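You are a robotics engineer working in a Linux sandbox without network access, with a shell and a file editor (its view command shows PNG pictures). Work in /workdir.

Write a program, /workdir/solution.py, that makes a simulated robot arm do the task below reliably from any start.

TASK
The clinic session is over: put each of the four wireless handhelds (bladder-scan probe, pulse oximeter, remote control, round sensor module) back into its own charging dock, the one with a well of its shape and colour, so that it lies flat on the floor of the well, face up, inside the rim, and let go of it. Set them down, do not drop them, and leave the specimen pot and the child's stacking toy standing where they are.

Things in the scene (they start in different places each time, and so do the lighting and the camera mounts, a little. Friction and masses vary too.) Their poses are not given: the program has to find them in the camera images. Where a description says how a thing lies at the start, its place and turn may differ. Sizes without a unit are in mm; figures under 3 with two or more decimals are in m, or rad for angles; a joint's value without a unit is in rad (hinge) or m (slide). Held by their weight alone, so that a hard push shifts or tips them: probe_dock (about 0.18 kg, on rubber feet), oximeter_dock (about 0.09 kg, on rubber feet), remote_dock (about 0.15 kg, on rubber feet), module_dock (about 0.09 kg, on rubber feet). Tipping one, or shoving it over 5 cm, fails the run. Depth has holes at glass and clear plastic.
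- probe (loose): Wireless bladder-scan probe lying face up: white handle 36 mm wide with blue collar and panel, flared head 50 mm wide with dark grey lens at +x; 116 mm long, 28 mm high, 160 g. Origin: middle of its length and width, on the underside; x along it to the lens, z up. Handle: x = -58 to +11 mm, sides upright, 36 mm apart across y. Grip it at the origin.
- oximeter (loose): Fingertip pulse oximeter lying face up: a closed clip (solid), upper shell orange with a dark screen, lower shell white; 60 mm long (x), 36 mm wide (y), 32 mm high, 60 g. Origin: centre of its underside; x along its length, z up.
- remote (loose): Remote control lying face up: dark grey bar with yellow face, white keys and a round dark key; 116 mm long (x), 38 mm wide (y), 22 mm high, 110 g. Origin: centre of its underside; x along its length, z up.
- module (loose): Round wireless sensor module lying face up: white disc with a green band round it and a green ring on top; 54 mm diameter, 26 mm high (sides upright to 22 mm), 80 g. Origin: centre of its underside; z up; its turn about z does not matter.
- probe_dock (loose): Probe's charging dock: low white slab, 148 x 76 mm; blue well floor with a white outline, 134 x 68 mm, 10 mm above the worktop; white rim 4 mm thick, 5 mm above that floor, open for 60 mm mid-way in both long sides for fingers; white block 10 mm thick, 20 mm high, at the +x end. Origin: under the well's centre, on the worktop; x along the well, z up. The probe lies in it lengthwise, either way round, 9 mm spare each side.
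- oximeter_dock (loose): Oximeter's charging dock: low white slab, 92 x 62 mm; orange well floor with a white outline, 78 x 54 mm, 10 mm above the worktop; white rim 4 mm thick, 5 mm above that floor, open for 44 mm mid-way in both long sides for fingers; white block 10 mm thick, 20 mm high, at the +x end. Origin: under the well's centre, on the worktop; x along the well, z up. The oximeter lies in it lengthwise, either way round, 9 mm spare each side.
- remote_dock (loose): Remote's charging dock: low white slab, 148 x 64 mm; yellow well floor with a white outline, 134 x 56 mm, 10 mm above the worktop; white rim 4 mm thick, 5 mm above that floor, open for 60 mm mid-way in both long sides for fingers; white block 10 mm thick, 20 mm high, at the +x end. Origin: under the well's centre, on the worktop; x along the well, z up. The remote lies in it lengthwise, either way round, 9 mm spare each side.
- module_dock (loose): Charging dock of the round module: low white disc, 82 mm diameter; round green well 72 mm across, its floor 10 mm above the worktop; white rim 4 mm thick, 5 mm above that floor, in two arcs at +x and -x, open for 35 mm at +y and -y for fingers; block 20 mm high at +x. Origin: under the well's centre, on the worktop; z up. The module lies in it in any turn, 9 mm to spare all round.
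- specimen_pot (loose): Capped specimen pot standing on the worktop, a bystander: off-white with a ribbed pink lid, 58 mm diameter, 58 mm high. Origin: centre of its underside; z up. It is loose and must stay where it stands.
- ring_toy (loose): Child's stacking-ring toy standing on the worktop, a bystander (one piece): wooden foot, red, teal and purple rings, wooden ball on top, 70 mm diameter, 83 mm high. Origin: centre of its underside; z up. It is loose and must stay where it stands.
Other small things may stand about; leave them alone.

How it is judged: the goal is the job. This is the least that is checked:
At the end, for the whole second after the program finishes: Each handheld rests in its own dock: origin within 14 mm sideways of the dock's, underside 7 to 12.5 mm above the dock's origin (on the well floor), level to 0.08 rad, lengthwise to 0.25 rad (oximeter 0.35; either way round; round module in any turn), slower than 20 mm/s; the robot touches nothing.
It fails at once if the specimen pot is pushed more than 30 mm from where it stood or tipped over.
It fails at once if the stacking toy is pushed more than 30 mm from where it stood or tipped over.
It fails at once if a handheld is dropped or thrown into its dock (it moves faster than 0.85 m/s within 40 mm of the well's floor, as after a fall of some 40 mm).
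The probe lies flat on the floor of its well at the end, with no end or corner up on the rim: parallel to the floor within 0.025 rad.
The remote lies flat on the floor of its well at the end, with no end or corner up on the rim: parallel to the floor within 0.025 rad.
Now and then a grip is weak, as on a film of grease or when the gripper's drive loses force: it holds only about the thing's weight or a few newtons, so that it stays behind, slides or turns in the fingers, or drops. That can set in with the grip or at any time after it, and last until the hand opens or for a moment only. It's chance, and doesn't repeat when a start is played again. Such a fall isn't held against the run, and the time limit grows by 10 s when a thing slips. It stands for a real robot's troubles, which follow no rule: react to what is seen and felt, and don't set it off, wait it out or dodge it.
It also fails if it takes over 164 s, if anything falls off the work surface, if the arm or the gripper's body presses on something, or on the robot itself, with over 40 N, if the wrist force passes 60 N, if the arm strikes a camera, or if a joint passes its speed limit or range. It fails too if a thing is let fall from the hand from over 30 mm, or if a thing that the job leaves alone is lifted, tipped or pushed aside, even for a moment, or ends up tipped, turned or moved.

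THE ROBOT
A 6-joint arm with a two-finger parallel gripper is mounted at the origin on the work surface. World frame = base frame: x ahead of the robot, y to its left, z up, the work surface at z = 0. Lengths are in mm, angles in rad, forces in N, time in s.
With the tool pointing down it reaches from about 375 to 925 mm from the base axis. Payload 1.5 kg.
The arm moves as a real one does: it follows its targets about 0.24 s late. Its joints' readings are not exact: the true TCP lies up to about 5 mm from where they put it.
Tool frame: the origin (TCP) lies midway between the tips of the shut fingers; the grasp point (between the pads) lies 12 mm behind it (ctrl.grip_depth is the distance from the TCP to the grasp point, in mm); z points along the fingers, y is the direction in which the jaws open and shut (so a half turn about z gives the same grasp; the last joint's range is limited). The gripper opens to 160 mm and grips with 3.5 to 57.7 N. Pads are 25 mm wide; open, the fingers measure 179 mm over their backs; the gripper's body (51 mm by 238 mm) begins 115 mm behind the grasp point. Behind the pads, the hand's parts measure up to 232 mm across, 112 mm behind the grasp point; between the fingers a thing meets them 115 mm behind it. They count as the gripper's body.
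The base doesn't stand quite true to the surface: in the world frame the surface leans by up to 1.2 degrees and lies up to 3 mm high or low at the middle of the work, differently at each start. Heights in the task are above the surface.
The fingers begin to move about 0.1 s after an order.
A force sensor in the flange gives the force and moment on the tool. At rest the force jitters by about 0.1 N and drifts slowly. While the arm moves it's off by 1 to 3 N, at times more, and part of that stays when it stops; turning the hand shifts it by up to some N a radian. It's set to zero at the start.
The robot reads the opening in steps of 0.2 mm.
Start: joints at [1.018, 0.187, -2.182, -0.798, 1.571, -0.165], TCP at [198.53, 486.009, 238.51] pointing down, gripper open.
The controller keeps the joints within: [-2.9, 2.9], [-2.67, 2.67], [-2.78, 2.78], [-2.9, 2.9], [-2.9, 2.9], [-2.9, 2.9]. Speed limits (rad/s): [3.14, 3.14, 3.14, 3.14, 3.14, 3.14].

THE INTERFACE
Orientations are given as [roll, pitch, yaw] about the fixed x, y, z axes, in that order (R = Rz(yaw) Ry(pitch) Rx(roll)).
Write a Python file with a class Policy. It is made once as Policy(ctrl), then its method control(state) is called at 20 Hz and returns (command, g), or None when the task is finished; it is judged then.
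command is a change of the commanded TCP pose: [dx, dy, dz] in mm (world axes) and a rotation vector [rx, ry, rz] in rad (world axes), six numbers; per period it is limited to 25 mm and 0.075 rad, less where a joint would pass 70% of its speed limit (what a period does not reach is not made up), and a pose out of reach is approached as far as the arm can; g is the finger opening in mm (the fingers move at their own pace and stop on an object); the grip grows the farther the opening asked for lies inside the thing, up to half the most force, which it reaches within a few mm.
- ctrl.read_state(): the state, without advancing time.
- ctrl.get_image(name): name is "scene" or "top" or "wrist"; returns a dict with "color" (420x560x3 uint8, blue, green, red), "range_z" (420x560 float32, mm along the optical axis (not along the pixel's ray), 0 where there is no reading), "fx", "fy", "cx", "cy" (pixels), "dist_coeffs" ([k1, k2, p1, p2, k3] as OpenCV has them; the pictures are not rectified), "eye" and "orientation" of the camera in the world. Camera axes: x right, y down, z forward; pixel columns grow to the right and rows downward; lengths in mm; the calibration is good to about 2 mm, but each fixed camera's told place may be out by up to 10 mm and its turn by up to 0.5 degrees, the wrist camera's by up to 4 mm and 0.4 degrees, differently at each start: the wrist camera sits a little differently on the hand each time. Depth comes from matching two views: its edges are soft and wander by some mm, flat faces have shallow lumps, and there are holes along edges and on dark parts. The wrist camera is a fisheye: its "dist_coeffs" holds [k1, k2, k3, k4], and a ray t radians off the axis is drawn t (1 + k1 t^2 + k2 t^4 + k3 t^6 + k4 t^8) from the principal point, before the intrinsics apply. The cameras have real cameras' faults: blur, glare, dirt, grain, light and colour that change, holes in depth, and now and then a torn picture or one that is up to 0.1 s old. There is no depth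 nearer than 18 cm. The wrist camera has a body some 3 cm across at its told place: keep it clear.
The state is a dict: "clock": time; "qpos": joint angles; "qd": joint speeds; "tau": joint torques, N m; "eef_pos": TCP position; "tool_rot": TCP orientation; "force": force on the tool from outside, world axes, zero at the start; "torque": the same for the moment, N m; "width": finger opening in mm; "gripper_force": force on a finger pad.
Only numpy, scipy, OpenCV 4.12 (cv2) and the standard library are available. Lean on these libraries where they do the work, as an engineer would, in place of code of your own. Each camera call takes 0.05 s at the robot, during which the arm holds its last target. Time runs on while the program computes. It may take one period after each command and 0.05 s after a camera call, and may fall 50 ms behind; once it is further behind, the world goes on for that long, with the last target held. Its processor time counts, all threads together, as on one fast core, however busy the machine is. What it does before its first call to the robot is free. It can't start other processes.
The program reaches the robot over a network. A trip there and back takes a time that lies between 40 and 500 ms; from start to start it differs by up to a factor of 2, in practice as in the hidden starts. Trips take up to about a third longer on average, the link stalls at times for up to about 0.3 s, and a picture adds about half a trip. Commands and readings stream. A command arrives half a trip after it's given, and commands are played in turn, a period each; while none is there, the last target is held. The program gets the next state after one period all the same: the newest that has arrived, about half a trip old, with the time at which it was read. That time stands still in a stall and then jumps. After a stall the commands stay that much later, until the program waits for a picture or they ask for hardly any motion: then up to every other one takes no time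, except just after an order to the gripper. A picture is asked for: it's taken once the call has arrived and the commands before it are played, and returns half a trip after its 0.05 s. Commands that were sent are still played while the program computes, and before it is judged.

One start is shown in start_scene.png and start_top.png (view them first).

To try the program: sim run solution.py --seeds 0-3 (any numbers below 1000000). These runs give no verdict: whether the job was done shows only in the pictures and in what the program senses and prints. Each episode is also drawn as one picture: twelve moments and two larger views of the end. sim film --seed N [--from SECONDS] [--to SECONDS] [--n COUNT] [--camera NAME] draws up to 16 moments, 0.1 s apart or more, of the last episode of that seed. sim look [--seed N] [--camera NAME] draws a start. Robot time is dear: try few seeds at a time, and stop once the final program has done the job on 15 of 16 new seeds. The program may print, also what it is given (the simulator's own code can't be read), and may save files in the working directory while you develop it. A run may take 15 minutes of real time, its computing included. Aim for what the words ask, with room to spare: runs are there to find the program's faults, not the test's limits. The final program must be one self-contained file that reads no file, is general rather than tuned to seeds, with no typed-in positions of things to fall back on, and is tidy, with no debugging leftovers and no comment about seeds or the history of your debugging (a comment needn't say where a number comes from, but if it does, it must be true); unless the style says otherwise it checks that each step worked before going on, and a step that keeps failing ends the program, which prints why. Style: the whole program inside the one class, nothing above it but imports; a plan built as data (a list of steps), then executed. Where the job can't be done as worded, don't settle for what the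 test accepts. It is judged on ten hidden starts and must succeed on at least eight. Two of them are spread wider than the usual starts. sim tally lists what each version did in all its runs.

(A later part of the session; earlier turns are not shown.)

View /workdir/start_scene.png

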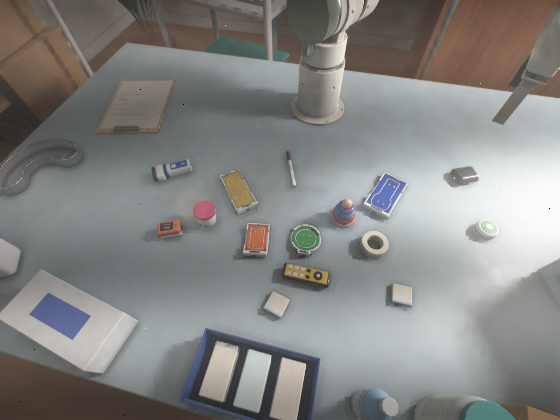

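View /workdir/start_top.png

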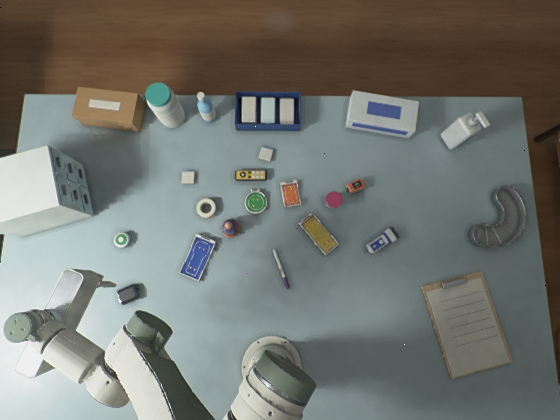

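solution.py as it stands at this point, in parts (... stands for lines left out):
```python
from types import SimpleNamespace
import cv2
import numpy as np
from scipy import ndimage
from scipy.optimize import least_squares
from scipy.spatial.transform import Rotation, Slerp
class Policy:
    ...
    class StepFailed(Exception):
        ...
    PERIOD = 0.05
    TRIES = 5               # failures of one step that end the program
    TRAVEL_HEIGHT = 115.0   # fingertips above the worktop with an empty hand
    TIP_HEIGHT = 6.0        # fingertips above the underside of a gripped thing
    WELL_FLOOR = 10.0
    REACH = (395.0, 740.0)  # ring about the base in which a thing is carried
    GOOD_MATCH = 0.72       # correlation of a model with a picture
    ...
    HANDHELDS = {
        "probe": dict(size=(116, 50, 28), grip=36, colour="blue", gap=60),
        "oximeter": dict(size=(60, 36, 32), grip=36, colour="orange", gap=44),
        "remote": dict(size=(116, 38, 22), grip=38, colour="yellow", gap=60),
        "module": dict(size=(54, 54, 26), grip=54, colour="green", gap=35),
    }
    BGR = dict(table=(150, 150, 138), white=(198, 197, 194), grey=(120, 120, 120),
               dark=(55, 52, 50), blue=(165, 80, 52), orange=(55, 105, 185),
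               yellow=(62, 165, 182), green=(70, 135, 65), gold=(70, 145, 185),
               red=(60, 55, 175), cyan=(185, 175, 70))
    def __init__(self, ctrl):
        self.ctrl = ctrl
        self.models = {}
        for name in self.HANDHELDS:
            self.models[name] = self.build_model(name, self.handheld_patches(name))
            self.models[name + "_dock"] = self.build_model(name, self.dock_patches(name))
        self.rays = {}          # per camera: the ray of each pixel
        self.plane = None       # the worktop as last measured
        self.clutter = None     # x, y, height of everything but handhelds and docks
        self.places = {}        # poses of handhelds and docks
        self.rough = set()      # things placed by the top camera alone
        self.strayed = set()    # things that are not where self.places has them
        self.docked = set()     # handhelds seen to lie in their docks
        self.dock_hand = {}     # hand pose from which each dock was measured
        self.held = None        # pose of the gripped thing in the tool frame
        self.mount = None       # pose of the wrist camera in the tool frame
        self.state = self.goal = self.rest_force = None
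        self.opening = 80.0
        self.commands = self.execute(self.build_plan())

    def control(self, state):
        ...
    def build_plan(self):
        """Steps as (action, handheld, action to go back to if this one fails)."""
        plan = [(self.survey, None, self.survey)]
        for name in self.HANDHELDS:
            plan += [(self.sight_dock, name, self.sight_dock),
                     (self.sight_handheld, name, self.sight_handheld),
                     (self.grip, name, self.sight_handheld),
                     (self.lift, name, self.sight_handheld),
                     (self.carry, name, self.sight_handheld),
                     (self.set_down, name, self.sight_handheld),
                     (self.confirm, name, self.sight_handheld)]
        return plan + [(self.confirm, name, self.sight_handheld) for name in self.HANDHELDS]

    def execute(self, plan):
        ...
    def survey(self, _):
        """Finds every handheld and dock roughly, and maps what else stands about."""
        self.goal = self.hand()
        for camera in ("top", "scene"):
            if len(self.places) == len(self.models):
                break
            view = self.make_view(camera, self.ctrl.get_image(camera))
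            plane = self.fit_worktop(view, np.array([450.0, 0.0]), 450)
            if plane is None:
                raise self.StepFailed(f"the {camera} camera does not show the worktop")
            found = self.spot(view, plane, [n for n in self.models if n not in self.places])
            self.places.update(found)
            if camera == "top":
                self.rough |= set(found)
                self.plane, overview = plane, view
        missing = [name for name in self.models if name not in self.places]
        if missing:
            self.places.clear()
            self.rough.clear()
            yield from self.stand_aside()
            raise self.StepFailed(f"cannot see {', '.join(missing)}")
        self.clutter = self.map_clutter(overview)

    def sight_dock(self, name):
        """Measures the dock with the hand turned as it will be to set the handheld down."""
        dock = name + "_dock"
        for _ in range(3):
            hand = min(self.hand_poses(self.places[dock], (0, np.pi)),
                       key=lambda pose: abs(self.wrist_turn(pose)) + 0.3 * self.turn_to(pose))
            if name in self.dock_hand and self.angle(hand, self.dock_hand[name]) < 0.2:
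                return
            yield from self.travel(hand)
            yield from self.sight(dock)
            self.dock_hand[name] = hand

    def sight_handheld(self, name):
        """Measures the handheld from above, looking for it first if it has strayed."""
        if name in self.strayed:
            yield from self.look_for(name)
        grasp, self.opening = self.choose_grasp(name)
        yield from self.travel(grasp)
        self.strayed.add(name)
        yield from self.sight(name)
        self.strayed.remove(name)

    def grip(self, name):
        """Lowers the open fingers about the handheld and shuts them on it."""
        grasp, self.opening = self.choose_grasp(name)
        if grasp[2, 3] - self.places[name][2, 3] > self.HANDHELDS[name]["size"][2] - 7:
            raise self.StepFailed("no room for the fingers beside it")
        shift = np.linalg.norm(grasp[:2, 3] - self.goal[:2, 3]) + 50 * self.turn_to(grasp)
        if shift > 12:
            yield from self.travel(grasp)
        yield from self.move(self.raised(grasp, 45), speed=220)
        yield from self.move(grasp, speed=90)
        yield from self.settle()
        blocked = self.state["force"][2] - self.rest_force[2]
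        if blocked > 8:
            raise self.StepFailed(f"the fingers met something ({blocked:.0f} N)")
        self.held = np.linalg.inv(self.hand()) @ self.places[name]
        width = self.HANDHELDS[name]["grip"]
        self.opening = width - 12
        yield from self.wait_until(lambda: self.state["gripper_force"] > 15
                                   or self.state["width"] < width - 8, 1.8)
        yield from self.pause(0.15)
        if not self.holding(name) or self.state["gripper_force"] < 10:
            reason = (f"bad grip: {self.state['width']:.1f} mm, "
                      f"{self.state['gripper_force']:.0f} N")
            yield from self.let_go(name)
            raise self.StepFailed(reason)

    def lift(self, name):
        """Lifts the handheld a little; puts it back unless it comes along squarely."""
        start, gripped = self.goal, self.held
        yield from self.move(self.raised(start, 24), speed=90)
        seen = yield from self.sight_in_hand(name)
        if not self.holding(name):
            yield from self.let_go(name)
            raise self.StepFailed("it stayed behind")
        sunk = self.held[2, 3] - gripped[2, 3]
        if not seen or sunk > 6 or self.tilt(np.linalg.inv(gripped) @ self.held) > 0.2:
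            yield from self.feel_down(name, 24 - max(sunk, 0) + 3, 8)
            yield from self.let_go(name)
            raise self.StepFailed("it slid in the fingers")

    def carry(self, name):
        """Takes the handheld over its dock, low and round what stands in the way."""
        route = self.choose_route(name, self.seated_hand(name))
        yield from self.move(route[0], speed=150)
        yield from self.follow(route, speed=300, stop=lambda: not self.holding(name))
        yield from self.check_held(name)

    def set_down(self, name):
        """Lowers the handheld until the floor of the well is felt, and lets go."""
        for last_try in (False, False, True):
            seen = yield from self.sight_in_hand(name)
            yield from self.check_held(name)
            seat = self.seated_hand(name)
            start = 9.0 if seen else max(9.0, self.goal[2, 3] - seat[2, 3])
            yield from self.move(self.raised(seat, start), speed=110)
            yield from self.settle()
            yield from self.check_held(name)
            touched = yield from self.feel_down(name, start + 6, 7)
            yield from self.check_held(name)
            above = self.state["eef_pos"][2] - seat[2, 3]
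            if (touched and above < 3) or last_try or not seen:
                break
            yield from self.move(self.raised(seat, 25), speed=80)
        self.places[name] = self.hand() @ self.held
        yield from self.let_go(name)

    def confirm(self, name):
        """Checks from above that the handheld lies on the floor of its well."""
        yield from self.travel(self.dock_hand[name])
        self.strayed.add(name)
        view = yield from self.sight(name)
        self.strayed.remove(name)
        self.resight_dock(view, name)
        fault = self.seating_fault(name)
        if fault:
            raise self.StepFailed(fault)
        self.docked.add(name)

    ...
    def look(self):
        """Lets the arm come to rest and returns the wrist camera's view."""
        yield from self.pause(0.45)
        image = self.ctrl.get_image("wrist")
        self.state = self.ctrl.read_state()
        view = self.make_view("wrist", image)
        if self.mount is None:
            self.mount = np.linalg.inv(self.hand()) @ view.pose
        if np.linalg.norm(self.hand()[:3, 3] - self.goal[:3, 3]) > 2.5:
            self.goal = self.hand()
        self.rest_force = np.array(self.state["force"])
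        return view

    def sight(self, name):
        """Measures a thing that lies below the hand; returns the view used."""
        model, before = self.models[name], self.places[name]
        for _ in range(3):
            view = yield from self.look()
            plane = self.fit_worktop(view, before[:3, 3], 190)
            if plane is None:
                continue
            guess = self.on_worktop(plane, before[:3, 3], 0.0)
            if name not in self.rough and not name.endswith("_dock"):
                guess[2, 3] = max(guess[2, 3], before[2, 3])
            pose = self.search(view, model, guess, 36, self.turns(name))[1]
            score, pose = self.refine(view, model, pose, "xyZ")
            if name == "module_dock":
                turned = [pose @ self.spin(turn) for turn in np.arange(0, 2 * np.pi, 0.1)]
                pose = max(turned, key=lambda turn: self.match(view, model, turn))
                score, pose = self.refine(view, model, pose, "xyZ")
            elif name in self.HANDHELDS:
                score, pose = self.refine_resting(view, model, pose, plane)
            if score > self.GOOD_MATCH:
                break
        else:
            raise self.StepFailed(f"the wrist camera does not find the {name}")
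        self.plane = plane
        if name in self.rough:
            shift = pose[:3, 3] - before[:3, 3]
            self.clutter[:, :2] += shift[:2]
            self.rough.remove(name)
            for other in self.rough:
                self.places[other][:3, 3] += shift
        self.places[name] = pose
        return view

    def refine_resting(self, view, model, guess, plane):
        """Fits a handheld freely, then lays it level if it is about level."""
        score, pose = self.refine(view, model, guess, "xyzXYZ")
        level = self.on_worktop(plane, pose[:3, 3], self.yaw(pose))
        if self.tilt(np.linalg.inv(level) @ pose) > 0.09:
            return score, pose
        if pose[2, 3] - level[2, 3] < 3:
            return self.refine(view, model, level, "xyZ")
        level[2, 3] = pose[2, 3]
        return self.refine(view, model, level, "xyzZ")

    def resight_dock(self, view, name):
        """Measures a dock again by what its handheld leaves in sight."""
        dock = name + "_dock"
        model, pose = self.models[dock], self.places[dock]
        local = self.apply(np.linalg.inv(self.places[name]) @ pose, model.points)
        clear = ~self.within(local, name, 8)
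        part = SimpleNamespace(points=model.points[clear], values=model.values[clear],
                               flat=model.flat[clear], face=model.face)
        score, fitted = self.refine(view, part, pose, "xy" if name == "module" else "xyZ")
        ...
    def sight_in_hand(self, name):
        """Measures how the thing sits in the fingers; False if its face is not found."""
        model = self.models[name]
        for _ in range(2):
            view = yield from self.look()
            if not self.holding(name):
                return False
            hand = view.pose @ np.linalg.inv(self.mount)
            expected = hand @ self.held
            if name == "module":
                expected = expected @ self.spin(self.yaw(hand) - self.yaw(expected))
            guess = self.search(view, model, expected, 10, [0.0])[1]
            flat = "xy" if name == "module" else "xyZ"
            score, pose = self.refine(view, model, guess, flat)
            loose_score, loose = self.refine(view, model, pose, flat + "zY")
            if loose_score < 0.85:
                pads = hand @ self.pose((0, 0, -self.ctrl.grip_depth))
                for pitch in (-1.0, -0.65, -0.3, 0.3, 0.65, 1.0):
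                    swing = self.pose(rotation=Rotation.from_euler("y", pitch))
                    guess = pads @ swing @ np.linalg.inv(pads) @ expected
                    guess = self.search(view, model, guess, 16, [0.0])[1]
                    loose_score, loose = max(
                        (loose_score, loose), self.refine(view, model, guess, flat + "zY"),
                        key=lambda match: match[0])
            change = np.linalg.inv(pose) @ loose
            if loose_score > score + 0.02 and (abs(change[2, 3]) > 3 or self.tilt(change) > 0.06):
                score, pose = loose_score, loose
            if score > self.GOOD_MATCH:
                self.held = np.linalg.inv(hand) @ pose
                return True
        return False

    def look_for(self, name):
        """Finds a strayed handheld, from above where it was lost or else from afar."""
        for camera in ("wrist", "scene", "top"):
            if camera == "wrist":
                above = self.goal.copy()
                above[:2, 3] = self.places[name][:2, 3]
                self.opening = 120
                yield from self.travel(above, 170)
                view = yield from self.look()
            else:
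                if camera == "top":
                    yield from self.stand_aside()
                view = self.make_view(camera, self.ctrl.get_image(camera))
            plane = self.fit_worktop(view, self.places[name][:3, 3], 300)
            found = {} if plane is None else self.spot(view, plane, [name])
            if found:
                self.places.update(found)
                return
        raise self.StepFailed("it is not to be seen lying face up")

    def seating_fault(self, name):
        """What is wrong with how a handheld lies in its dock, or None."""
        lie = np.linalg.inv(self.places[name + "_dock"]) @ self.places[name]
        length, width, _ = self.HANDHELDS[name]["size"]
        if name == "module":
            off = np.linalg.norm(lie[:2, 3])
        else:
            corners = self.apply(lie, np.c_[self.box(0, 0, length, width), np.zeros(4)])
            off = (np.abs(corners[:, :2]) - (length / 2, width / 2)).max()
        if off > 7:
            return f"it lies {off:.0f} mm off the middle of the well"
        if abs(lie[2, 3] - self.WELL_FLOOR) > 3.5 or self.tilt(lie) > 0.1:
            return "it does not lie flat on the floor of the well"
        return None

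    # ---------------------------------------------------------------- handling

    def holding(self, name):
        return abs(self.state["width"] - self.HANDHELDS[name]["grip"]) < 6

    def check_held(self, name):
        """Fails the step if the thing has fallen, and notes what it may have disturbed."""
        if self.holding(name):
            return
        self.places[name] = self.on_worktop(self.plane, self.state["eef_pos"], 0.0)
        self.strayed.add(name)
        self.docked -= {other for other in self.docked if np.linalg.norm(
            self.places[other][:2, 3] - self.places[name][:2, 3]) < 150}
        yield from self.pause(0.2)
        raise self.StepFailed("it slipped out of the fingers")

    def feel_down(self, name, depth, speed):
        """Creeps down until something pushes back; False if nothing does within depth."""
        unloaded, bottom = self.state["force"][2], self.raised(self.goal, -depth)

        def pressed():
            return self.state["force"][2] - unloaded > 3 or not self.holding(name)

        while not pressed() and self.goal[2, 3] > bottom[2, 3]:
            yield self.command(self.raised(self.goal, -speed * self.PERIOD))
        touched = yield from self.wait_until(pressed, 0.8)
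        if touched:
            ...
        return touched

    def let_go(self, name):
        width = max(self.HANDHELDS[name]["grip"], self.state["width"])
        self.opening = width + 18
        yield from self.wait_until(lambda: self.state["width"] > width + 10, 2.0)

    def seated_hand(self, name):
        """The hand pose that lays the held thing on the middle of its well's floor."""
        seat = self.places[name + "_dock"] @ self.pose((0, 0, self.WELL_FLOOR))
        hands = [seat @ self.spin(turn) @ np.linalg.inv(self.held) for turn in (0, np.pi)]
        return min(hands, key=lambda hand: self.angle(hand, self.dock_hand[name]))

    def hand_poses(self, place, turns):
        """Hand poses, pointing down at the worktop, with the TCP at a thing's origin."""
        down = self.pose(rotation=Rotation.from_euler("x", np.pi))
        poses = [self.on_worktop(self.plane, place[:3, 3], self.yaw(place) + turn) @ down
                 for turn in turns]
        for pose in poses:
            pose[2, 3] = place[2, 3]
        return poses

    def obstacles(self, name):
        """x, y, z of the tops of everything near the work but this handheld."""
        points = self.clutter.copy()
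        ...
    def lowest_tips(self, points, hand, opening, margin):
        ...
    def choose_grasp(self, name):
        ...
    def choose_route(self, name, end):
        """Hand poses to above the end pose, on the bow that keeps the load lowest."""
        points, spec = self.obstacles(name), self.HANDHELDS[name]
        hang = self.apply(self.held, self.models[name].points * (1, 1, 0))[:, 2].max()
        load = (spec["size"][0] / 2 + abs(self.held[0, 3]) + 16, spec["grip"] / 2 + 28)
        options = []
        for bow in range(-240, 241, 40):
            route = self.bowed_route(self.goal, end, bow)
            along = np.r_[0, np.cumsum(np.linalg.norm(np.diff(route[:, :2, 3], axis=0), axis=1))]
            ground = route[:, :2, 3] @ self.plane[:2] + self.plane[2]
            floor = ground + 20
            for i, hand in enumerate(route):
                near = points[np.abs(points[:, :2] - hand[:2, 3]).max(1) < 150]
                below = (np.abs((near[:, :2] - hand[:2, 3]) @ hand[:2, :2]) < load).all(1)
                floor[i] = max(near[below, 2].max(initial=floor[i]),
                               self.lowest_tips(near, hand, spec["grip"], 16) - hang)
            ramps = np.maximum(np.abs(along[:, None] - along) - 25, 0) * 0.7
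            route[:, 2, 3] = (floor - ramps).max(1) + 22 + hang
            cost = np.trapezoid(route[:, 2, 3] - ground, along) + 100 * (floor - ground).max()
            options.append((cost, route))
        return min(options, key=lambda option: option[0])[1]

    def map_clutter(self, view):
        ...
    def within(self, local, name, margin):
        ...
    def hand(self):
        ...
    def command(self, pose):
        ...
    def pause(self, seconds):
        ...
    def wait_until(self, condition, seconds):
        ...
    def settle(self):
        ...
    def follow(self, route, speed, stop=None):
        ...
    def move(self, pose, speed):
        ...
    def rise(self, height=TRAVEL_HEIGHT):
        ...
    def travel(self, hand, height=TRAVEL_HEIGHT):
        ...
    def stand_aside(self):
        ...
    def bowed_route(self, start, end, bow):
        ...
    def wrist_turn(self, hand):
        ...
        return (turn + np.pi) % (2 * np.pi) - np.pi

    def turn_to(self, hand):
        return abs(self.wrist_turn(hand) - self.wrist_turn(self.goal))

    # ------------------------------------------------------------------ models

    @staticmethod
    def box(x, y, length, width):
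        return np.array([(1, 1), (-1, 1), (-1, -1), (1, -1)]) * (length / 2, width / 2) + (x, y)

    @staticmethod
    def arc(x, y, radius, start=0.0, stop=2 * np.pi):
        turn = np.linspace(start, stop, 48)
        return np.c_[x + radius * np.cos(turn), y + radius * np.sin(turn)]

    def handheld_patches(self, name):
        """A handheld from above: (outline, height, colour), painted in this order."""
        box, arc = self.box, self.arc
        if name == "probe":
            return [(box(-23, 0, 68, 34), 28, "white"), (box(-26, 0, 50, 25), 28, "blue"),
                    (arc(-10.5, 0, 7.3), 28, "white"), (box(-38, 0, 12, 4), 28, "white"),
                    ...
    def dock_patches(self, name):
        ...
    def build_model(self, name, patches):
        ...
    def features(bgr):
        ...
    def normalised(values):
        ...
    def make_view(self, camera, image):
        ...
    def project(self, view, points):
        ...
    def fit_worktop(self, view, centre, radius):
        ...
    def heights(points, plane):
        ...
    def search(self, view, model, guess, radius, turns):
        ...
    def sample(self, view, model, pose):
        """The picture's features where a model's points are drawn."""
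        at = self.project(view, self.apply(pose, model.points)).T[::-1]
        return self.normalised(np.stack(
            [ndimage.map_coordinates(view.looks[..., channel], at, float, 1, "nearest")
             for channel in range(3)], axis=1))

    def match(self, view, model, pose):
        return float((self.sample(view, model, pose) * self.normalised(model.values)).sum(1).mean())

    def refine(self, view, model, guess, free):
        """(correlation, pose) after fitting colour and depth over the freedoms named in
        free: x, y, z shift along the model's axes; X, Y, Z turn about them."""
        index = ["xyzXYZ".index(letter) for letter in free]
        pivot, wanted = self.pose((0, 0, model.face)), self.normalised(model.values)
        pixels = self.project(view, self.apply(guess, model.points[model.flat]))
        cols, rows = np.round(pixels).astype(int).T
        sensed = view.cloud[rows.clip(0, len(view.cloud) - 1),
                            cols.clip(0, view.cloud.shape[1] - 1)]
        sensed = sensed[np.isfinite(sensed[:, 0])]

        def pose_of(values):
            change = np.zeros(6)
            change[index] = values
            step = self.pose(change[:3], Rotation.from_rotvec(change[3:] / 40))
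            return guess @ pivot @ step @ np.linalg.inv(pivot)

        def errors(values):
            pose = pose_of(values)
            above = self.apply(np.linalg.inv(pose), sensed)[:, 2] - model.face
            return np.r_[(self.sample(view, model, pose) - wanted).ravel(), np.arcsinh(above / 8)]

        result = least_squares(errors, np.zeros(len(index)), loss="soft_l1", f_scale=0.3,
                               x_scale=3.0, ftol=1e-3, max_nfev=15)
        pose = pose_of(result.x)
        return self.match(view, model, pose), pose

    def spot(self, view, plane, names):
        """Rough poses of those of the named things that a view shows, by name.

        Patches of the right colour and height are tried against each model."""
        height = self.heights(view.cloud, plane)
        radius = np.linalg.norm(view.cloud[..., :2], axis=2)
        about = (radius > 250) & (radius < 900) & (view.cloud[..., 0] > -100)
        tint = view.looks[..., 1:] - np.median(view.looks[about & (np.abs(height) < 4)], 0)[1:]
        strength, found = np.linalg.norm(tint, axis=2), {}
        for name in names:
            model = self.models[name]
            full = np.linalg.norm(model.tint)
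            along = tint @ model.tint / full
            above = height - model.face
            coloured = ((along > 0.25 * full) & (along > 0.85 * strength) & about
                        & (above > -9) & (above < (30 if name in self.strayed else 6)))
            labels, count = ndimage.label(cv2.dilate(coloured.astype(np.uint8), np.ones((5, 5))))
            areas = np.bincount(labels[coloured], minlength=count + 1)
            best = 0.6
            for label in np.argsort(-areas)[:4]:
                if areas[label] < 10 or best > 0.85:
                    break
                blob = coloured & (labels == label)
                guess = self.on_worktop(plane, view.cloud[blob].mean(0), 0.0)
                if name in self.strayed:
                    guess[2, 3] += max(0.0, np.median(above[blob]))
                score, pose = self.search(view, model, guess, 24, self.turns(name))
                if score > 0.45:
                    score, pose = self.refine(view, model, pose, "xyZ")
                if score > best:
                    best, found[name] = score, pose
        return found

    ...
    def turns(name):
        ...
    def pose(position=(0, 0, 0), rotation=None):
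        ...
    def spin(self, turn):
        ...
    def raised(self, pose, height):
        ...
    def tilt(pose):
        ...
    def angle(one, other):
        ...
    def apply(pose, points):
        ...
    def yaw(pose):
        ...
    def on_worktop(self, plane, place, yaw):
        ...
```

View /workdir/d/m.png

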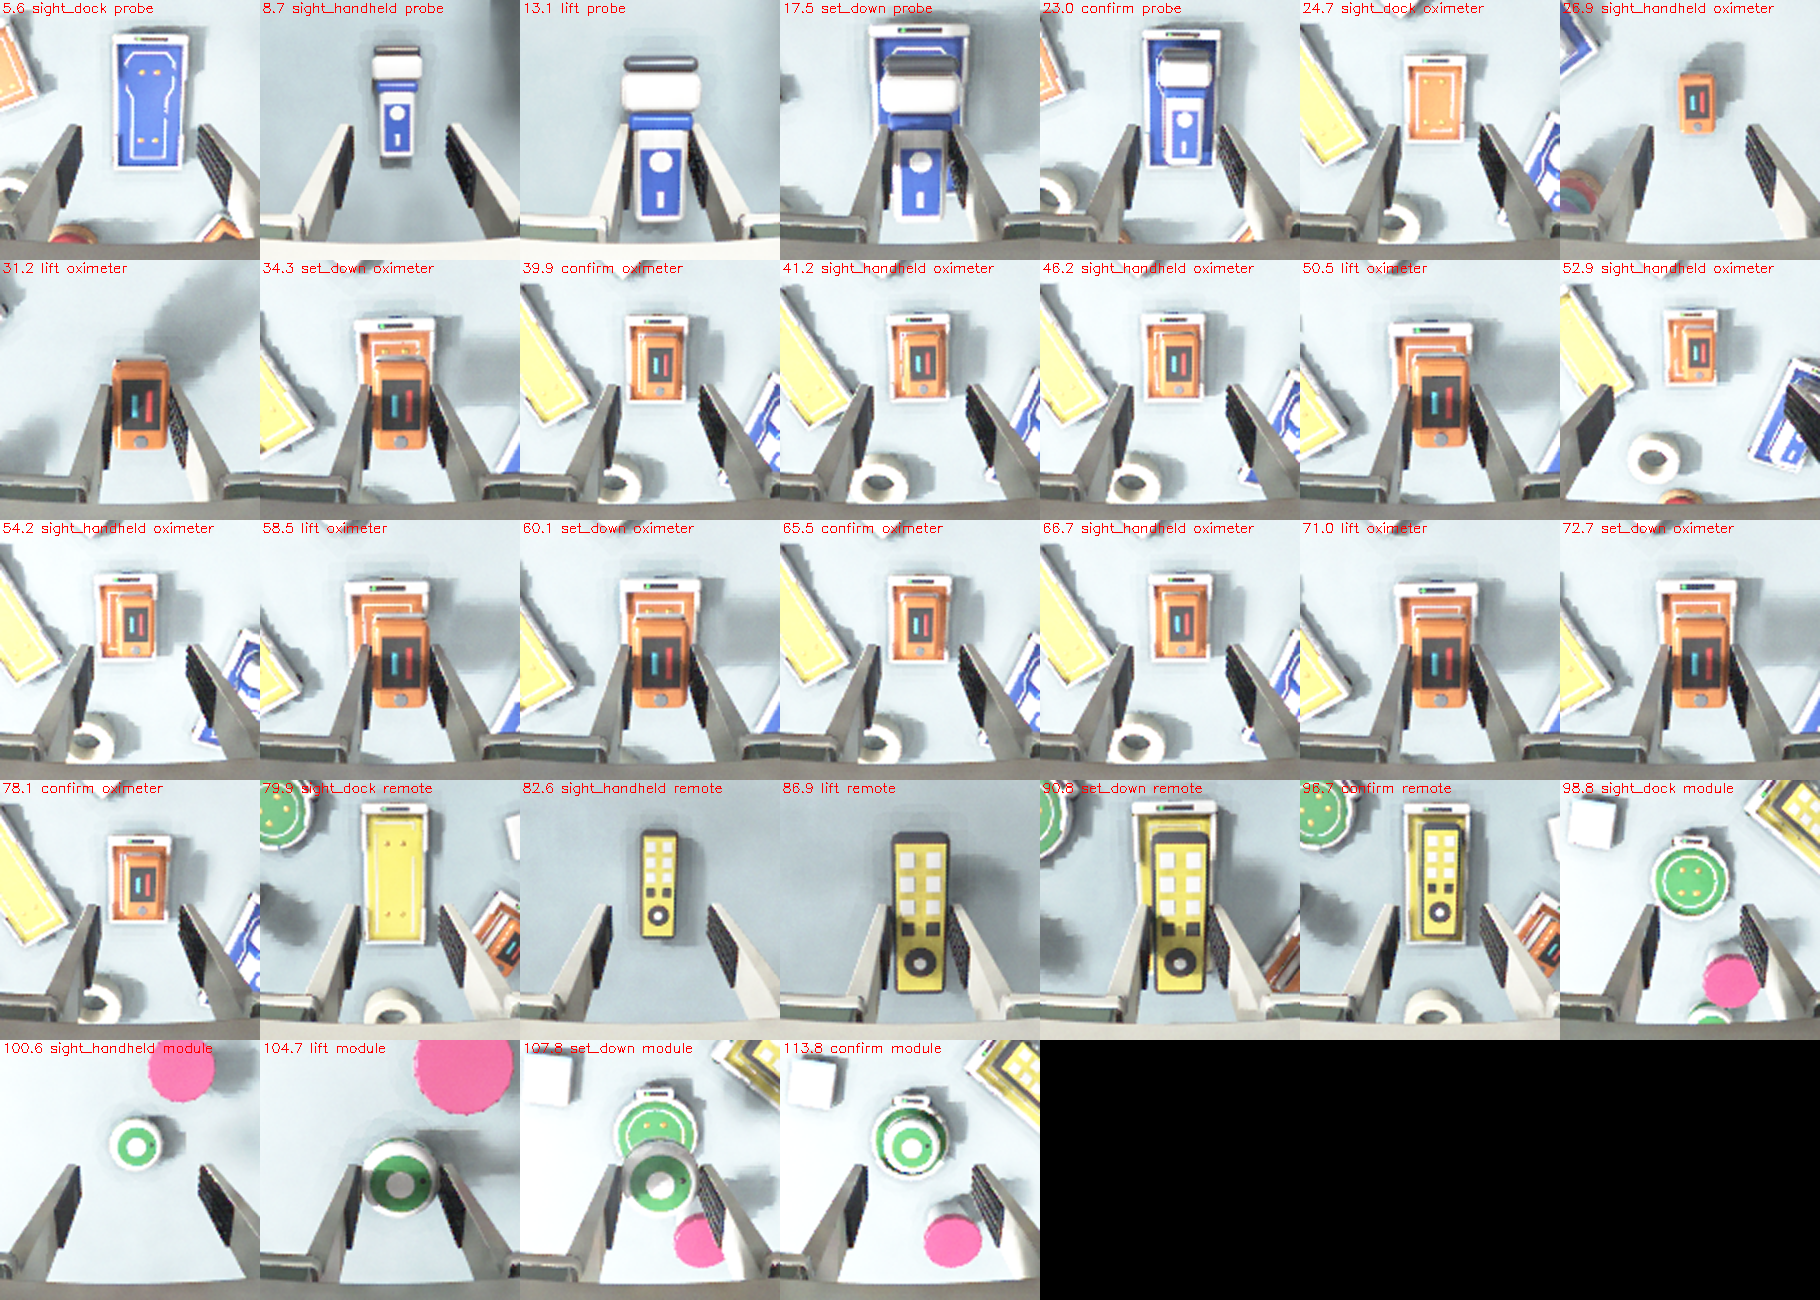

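```bash
cd /workdir; cat > ed.py <<'E'
s=open('solution.py').read()
def rep(a,b):
    global s
    assert s.count(a)==1,(s.count(a),a)
    s=s.replace(a,b)
def fn(name,new):
    global s
    a=s.index('    def %s(self'%name)
    import re
    m=re.search(r'\n\n    (def |@|# --)',s[a:])
    s=s[:a]+new.strip('\n')+(s[a+m.start():] if m else '\n')
def save(): open('solution.py','w').write(s)
E
python3 - <<'E'
exec(open('ed.py').read())
fn('sight_dock','''
    def sight_dock(self, name):
        """Measures the dock with the hand turned as it will be to set the handheld down."""
        dock = name + "_dock"
        if dock in self.strayed:
            yield from self.look_for(dock)
        for _ in range(3):
            hand = min(self.hand_poses(self.places[dock], (0, np.pi)),
                       key=lambda pose: abs(self.wrist_turn(pose)) + 0.3 * self.turn_to(pose))
            if name in self.dock_hand and self.angle(hand, self.dock_hand[name]) < 0.2:
                return
            yield from self.travel(hand)
            yield from self.sight(dock)
            self.dock_hand[name] = hand
''')
fn('sight_handheld','''
    def sight_handheld(self, name):
        """Measures the handheld from above, looking for it first if it has strayed."""
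        if name in self.strayed:
            yield from self.look_for(name)
            if self.distance(self.places[name], self.places[name + "_dock"]) < 130:
                yield from self.travel(self.dock_hand[name])
                self.resight_dock((yield from self.look()), name)
        grasp, self.opening = self.choose_grasp(name)
        yield from self.travel(grasp)
        yield from self.sight(name)
''')
fn('grip','''
    def grip(self, name):
        """Lowers the open fingers about the handheld and shuts them on it."""
        spec = self.HANDHELDS[name]
        grasp, self.opening = self.choose_grasp(name)
        if (np.linalg.inv(self.places[name]) @ grasp)[2, 3] > spec["size"][2] - 6:
            raise self.StepFailed("no room for the fingers beside it")
        if self.distance(grasp, self.goal) + 50 * self.turn_to(grasp) > 12:
            yield from self.travel(grasp)
        fallen, pressed = name in self.fallen, self.press_sensor(8)
        yield from self.move(self.raised(grasp, 28 if fallen else 45), speed=220)
        yield from self.move(grasp, speed=16 if fallen else 90, stop=pressed)
        yield from self.settle(stop=pressed)
        if pressed():
            tips = self.apply(self.hand(), np.outer((1, -1), (0, self.opening / 2 + 4, 0)))
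            tips[:, 2] = self.heights(tips, self.plane)
            self.clutter = np.vstack([self.clutter, tips])
            raise self.StepFailed("the fingers met something")
        self.held = self.squared(np.linalg.inv(self.hand()) @ self.places[name])
        self.opening = spec["grip"] - 12
        yield from self.wait_until(
            lambda: self.state["gripper_force"] > 15 or not self.holding(name), 1.8)
        yield from self.pause(0.15)
        width, force = self.state["width"], self.state["gripper_force"]
        if abs(width - spec["grip"]) > 6 or force < 10:
            yield from self.let_go(name)
            raise self.StepFailed(f"bad grip: {width:.1f} mm, {force:.0f} N")
''')
fn('lift','''
    def lift(self, name):
        """Lifts the handheld a little; puts it back unless it comes along squarely."""
        start, gripped = self.goal, self.held
        yield from self.move(self.raised(start, 30), speed=100)
        seen = yield from self.sight_in_hand(name)
        if not self.holding(name):
            self.fallen.add(name)
            raise self.StepFailed("it stayed behind or slipped out")
        sunk = self.hang(name, self.held) - self.hang(name, gripped)
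        if not seen or sunk > 8 or self.state["gripper_force"] < 10:
            yield from self.feel_down(name, self.raised(start, max(sunk, 0) if seen else 0))
            yield from self.let_go(name)
            raise self.StepFailed("the grip is weak or it slid in the fingers")
''')
fn('set_down','''
    def set_down(self, name):
        """Lowers the handheld until the floor of the well is felt, and lets go."""
        seen = yield from self.sight_in_hand(name)
        self.check_held(name)
        seat = self.seated_hand(name)
        if seen:
            yield from self.move(self.raised(seat, 10), speed=110)
            yield from self.settle()
            self.check_held(name)
        touched = yield from self.feel_down(name, seat)
        self.check_held(name)
        self.places[name] = self.places[name + "_dock"] @ self.pose((0, 0, self.WELL_FLOOR))
        yield from self.let_go(name)
        if not touched:
            print(f"{self.state['clock']:.1f} s: the floor of the {name}'s well was not felt")
''')
rep('        yield from self.check_held(name)\n\n    def set_down','        self.check_held(name)\n\n    def set_down')
rep('''        self.strayed.add(name)
        view = yield from self.sight(name)
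        self.strayed.remove(name)
''','''        view = yield from self.sight(name)
''')
rep('''        if fault:
''','''        if fault:
            self.fallen.add(name)
''')
rep('''        if self.mount is None:
            self.mount = np.linalg.inv(self.hand()) @ view.pose
''','''        self.mounts.append(np.linalg.inv(self.hand()) @ view.pose)
''')
rep("        self.rest_force = np.array(self.state[\"force\"])\n","")
rep("self.state = self.goal = self.rest_force = None","self.state = self.goal = None")
rep("self.mount = None       # pose of the wrist camera in the tool frame","self.mounts = []        # readings of the wrist camera's pose in the tool frame")
rep("np.linalg.inv(self.mount)","np.linalg.inv(np.median(self.mounts, axis=0))")
rep("        self.docked = set() ","        self.fallen = set()     # handhelds that may lie on or against something\n        self.docked = set() ")
rep('''        else:
            raise self.StepFailed(f"the wrist camera does not find the {name}")
''','''        else:
            self.strayed.add(name)
            raise self.StepFailed(f"the wrist camera does not find the {name}")
''')
fn('refine_resting','''
    def refine_resting(self, view, model, guess, plane):
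        """Fits a handheld as lying level, unless it clearly looks tilted."""
        loose_score, loose = self.refine(view, model, guess, "xyzXYZ")
        level = self.on_worktop(plane, loose[:3, 3], self.yaw(loose))
        lean = self.tilt(np.linalg.inv(level) @ loose)
        has_depth = len(self.face_depths(view, model, loose)) > 0.4 * model.flat.sum()
        height = (loose if has_depth else guess)[2, 3] - level[2, 3]
        if height > 3:
            level = self.raised(level, height)
        score, pose = self.refine(view, model, level, "xyZ")
        if lean > 0.1 and (loose_score > score + 0.04 or has_depth and lean > 0.13):
            return loose_score, loose
        return score, pose
''')
rep('''        pixels = self.project(view, self.apply(guess, model.points[model.flat]))
        cols, rows = np.round(pixels).astype(int).T
        sensed = view.cloud[rows.clip(0, len(view.cloud) - 1),
                            cols.clip(0, view.cloud.shape[1] - 1)]
        sensed = sensed[np.isfinite(sensed[:, 0])]
''','''        sensed = self.face_depths(view, model, guess)
''')
rep('''    def match(self''','''    def face_depths(self, view, model, pose):
        """The points that depth gives where the flat middle of a model's face is drawn."""
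        pixels = self.project(view, self.apply(pose, model.points[model.flat]))
        cols, rows = np.clip(np.round(pixels), 0, np.array(view.cloud.shape[1::-1]) - 1).T
        sensed = view.cloud[rows.astype(int), cols.astype(int)]
        return sensed[np.isfinite(sensed[:, 0])]

    def match(self''')
rep('''            if name == "module":
                expected = expected @ self.spin(self.yaw(hand) - self.yaw(expected))
''','')
rep("if loose_score < 0.85:","if loose_score < 0.8:")
rep("if loose_score > score + 0.02 and (abs(change[2, 3]) > 3 or self.tilt(change) > 0.06):","if loose_score > score and (abs(change[2, 3]) > 4 or self.tilt(change) > 0.1):")
rep('''                self.places.update(found)
                return
        raise self.StepFailed("it is not to be seen lying face up")''','''                self.places.update(found)
                self.strayed.remove(name)
                self.rough.discard(name)
                return
        raise self.StepFailed(f"no camera sees the {name} lying face up")''')
rep('''        return abs(self.state["width"] - self.HANDHELDS[name]["grip"]) < 6
''','''        return self.state["width"] > self.HANDHELDS[name]["grip"] - 10

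    def squared(self, held):
        """A pose in the tool frame as the flat pads leave it: only its pitch is free."""
        pitch = Rotation.from_euler("y", np.arctan2(held[0, 2], held[2, 2]))
        return self.pose(held[:3, 3], pitch) @ self.spin(0 if held[1, 1] > 0 else np.pi)

    def hang(self, name, held):
        """How far a held thing reaches below the fingertips."""
        return self.apply(held, self.models[name].points * (1, 1, 0))[:, 2].max()
''')
rep("        hang = self.apply(self.held, self.models[name].points * (1, 1, 0))[:, 2].max()\n","        hang = self.hang(name, self.held)\n")
fn('check_held','''
    def check_held(self, name):
        """Fails the step if the thing has fallen, and notes what it may have disturbed."""
        if self.holding(name):
            return
        self.places[name] = self.on_worktop(self.plane, self.state["eef_pos"], 0.0)
        self.strayed.add(name)
        self.fallen.add(name)
        self.docked -= {other for other in self.docked
                        if self.distance(self.places[other], self.places[name]) < 150}
        raise self.StepFailed("it slipped out of the fingers")

    def press_sensor(self, limit):
        """A test of whether the hand is pushed up harder than it is now, by over a limit."""
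        unloaded = self.state["force"][2]
        return lambda: self.state["force"][2] - unloaded > limit
''')
fn('feel_down','''
    def feel_down(self, name, target):
        """Creeps down to a pose, and on a little, until the load is borne; says if it is."""
        pressed = self.press_sensor(3)

        def stop():
            return pressed() or not self.holding(name)

        yield from self.move(self.raised(target, 1), speed=11, stop=stop)
        yield from self.move(self.raised(target, -6), speed=3, stop=stop)
        yield from self.wait_until(stop, 0.7)
        touched = pressed()
        if touched:
            yield self.command(self.raised(self.goal, self.state["eef_pos"][2] - self.goal[2, 3]))
            yield from self.pause(0.2)
        return touched
''')
fn('seated_hand','''
    def seated_hand(self, name):
        """The hand pose that lays the held thing on the middle of its well's floor.

        The hand leans to make up for a thing that hangs askew, as far as is safe."""
        seat = self.places[name + "_dock"] @ self.pose((0, 0, self.WELL_FLOOR))
        askew = np.arctan2(self.held[0, 2], -self.held[2, 2]) * np.sign(self.held[1, 1])
        left = askew - np.clip(askew, -0.5, 0.5)
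        lie = self.pose((0, 0, self.HANDHELDS[name]["size"][0] / 2 * abs(np.sin(left))),
                        Rotation.from_euler("y", -left))
        hands = [seat @ self.spin(turn) @ lie @ np.linalg.inv(self.held) for turn in (0, np.pi)]
        return min(hands, key=lambda hand: self.angle(hand, self.dock_hand[name]))
''')
fn('settle','''
    def settle(self, stop=lambda: False):
        """Waits for the arm to arrive, and notes by how much it missed sideways."""
        def arrived():
            return (abs(self.state["eef_pos"][2] - self.goal[2, 3]) < 1.2
                    and np.abs(self.state["qd"]).max() < 0.03)

        yield from self.wait_until(lambda: arrived() or stop(), 1.4)
        if arrived():
            self.goal = self.goal.copy()
            self.goal[:2, 3] = self.state["eef_pos"][:2]
''')
fn('move','''
    def move(self, pose, speed, stop=None):
        yield from self.follow([self.goal, pose], speed, stop)
''')
rep('''    @staticmethod
    def tilt(''','''    @staticmethod
    def distance(one, other):
        return np.linalg.norm(one[:2, 3] - other[:2, 3])

    @staticmethod
    def tilt(''')
rep('''            ground = route[:, :2, 3] @ self.plane[:2] + self.plane[2]
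            floor = ground + 20
''','''            ground = route[:, :2, 3] @ self.plane[:2] + self.plane[2]
            floor = ground + 8
''')
rep('''            cost = np.trapezoid(route[:, 2, 3] - ground, along) + 100 * (floor - ground).max()
''','''            cost = (np.trapezoid(route[:, 2, 3] - ground + 60 * (floor > ground + 8), along)
                    + 100 * (floor - ground).max())
''')
rep("(30 if name in self.strayed else 6)","(32 if name in self.fallen else 6)")
rep('''                if name in self.strayed:
                    guess[2, 3] +=''','''                if name in self.fallen:
                    guess[2, 3] +=''')
save()
E
cat > t3.py <<'E'
from solution import *
P=Policy(None);P.places['probe_dock']=np.eye(4);P.dock_hand['probe']=P.pose(rotation=Rotation.from_euler('x',np.pi))
for flip in (0,np.pi):
  for a in (.3,.8,-.8):
    P.held=P.squared(P.pose((0,0,7),Rotation.from_euler('y',a)*Rotation.from_euler('x',np.pi))@P.spin(flip+.01))
    h=P.seated_hand('probe');print(flip,a,round(np.pi-P.tilt(h),2),round(P.tilt(h@P.held),2),(h@P.held)[:3,3].round(1),round(P.yaw(h),2))
E
python3 t3.py
```

```text
0 0.3 0.3 0.0 [ 0.  0. 10.] 0.0
0 0.8 0.5 0.3 [ 0.  -0.  27.1] 0.0
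0 -0.8 0.5 0.3 [-0.   0.  27.1] 0.0
3.141592653589793 0.3 0.3 0.0 [ 0.  0. 10.] -0.0
3.141592653589793 0.8 0.5 0.3 [ 0.  -0.  27.1] -0.0
3.141592653589793 -0.8 0.5 0.3 [-0.   0.  27.1] -0.0
```

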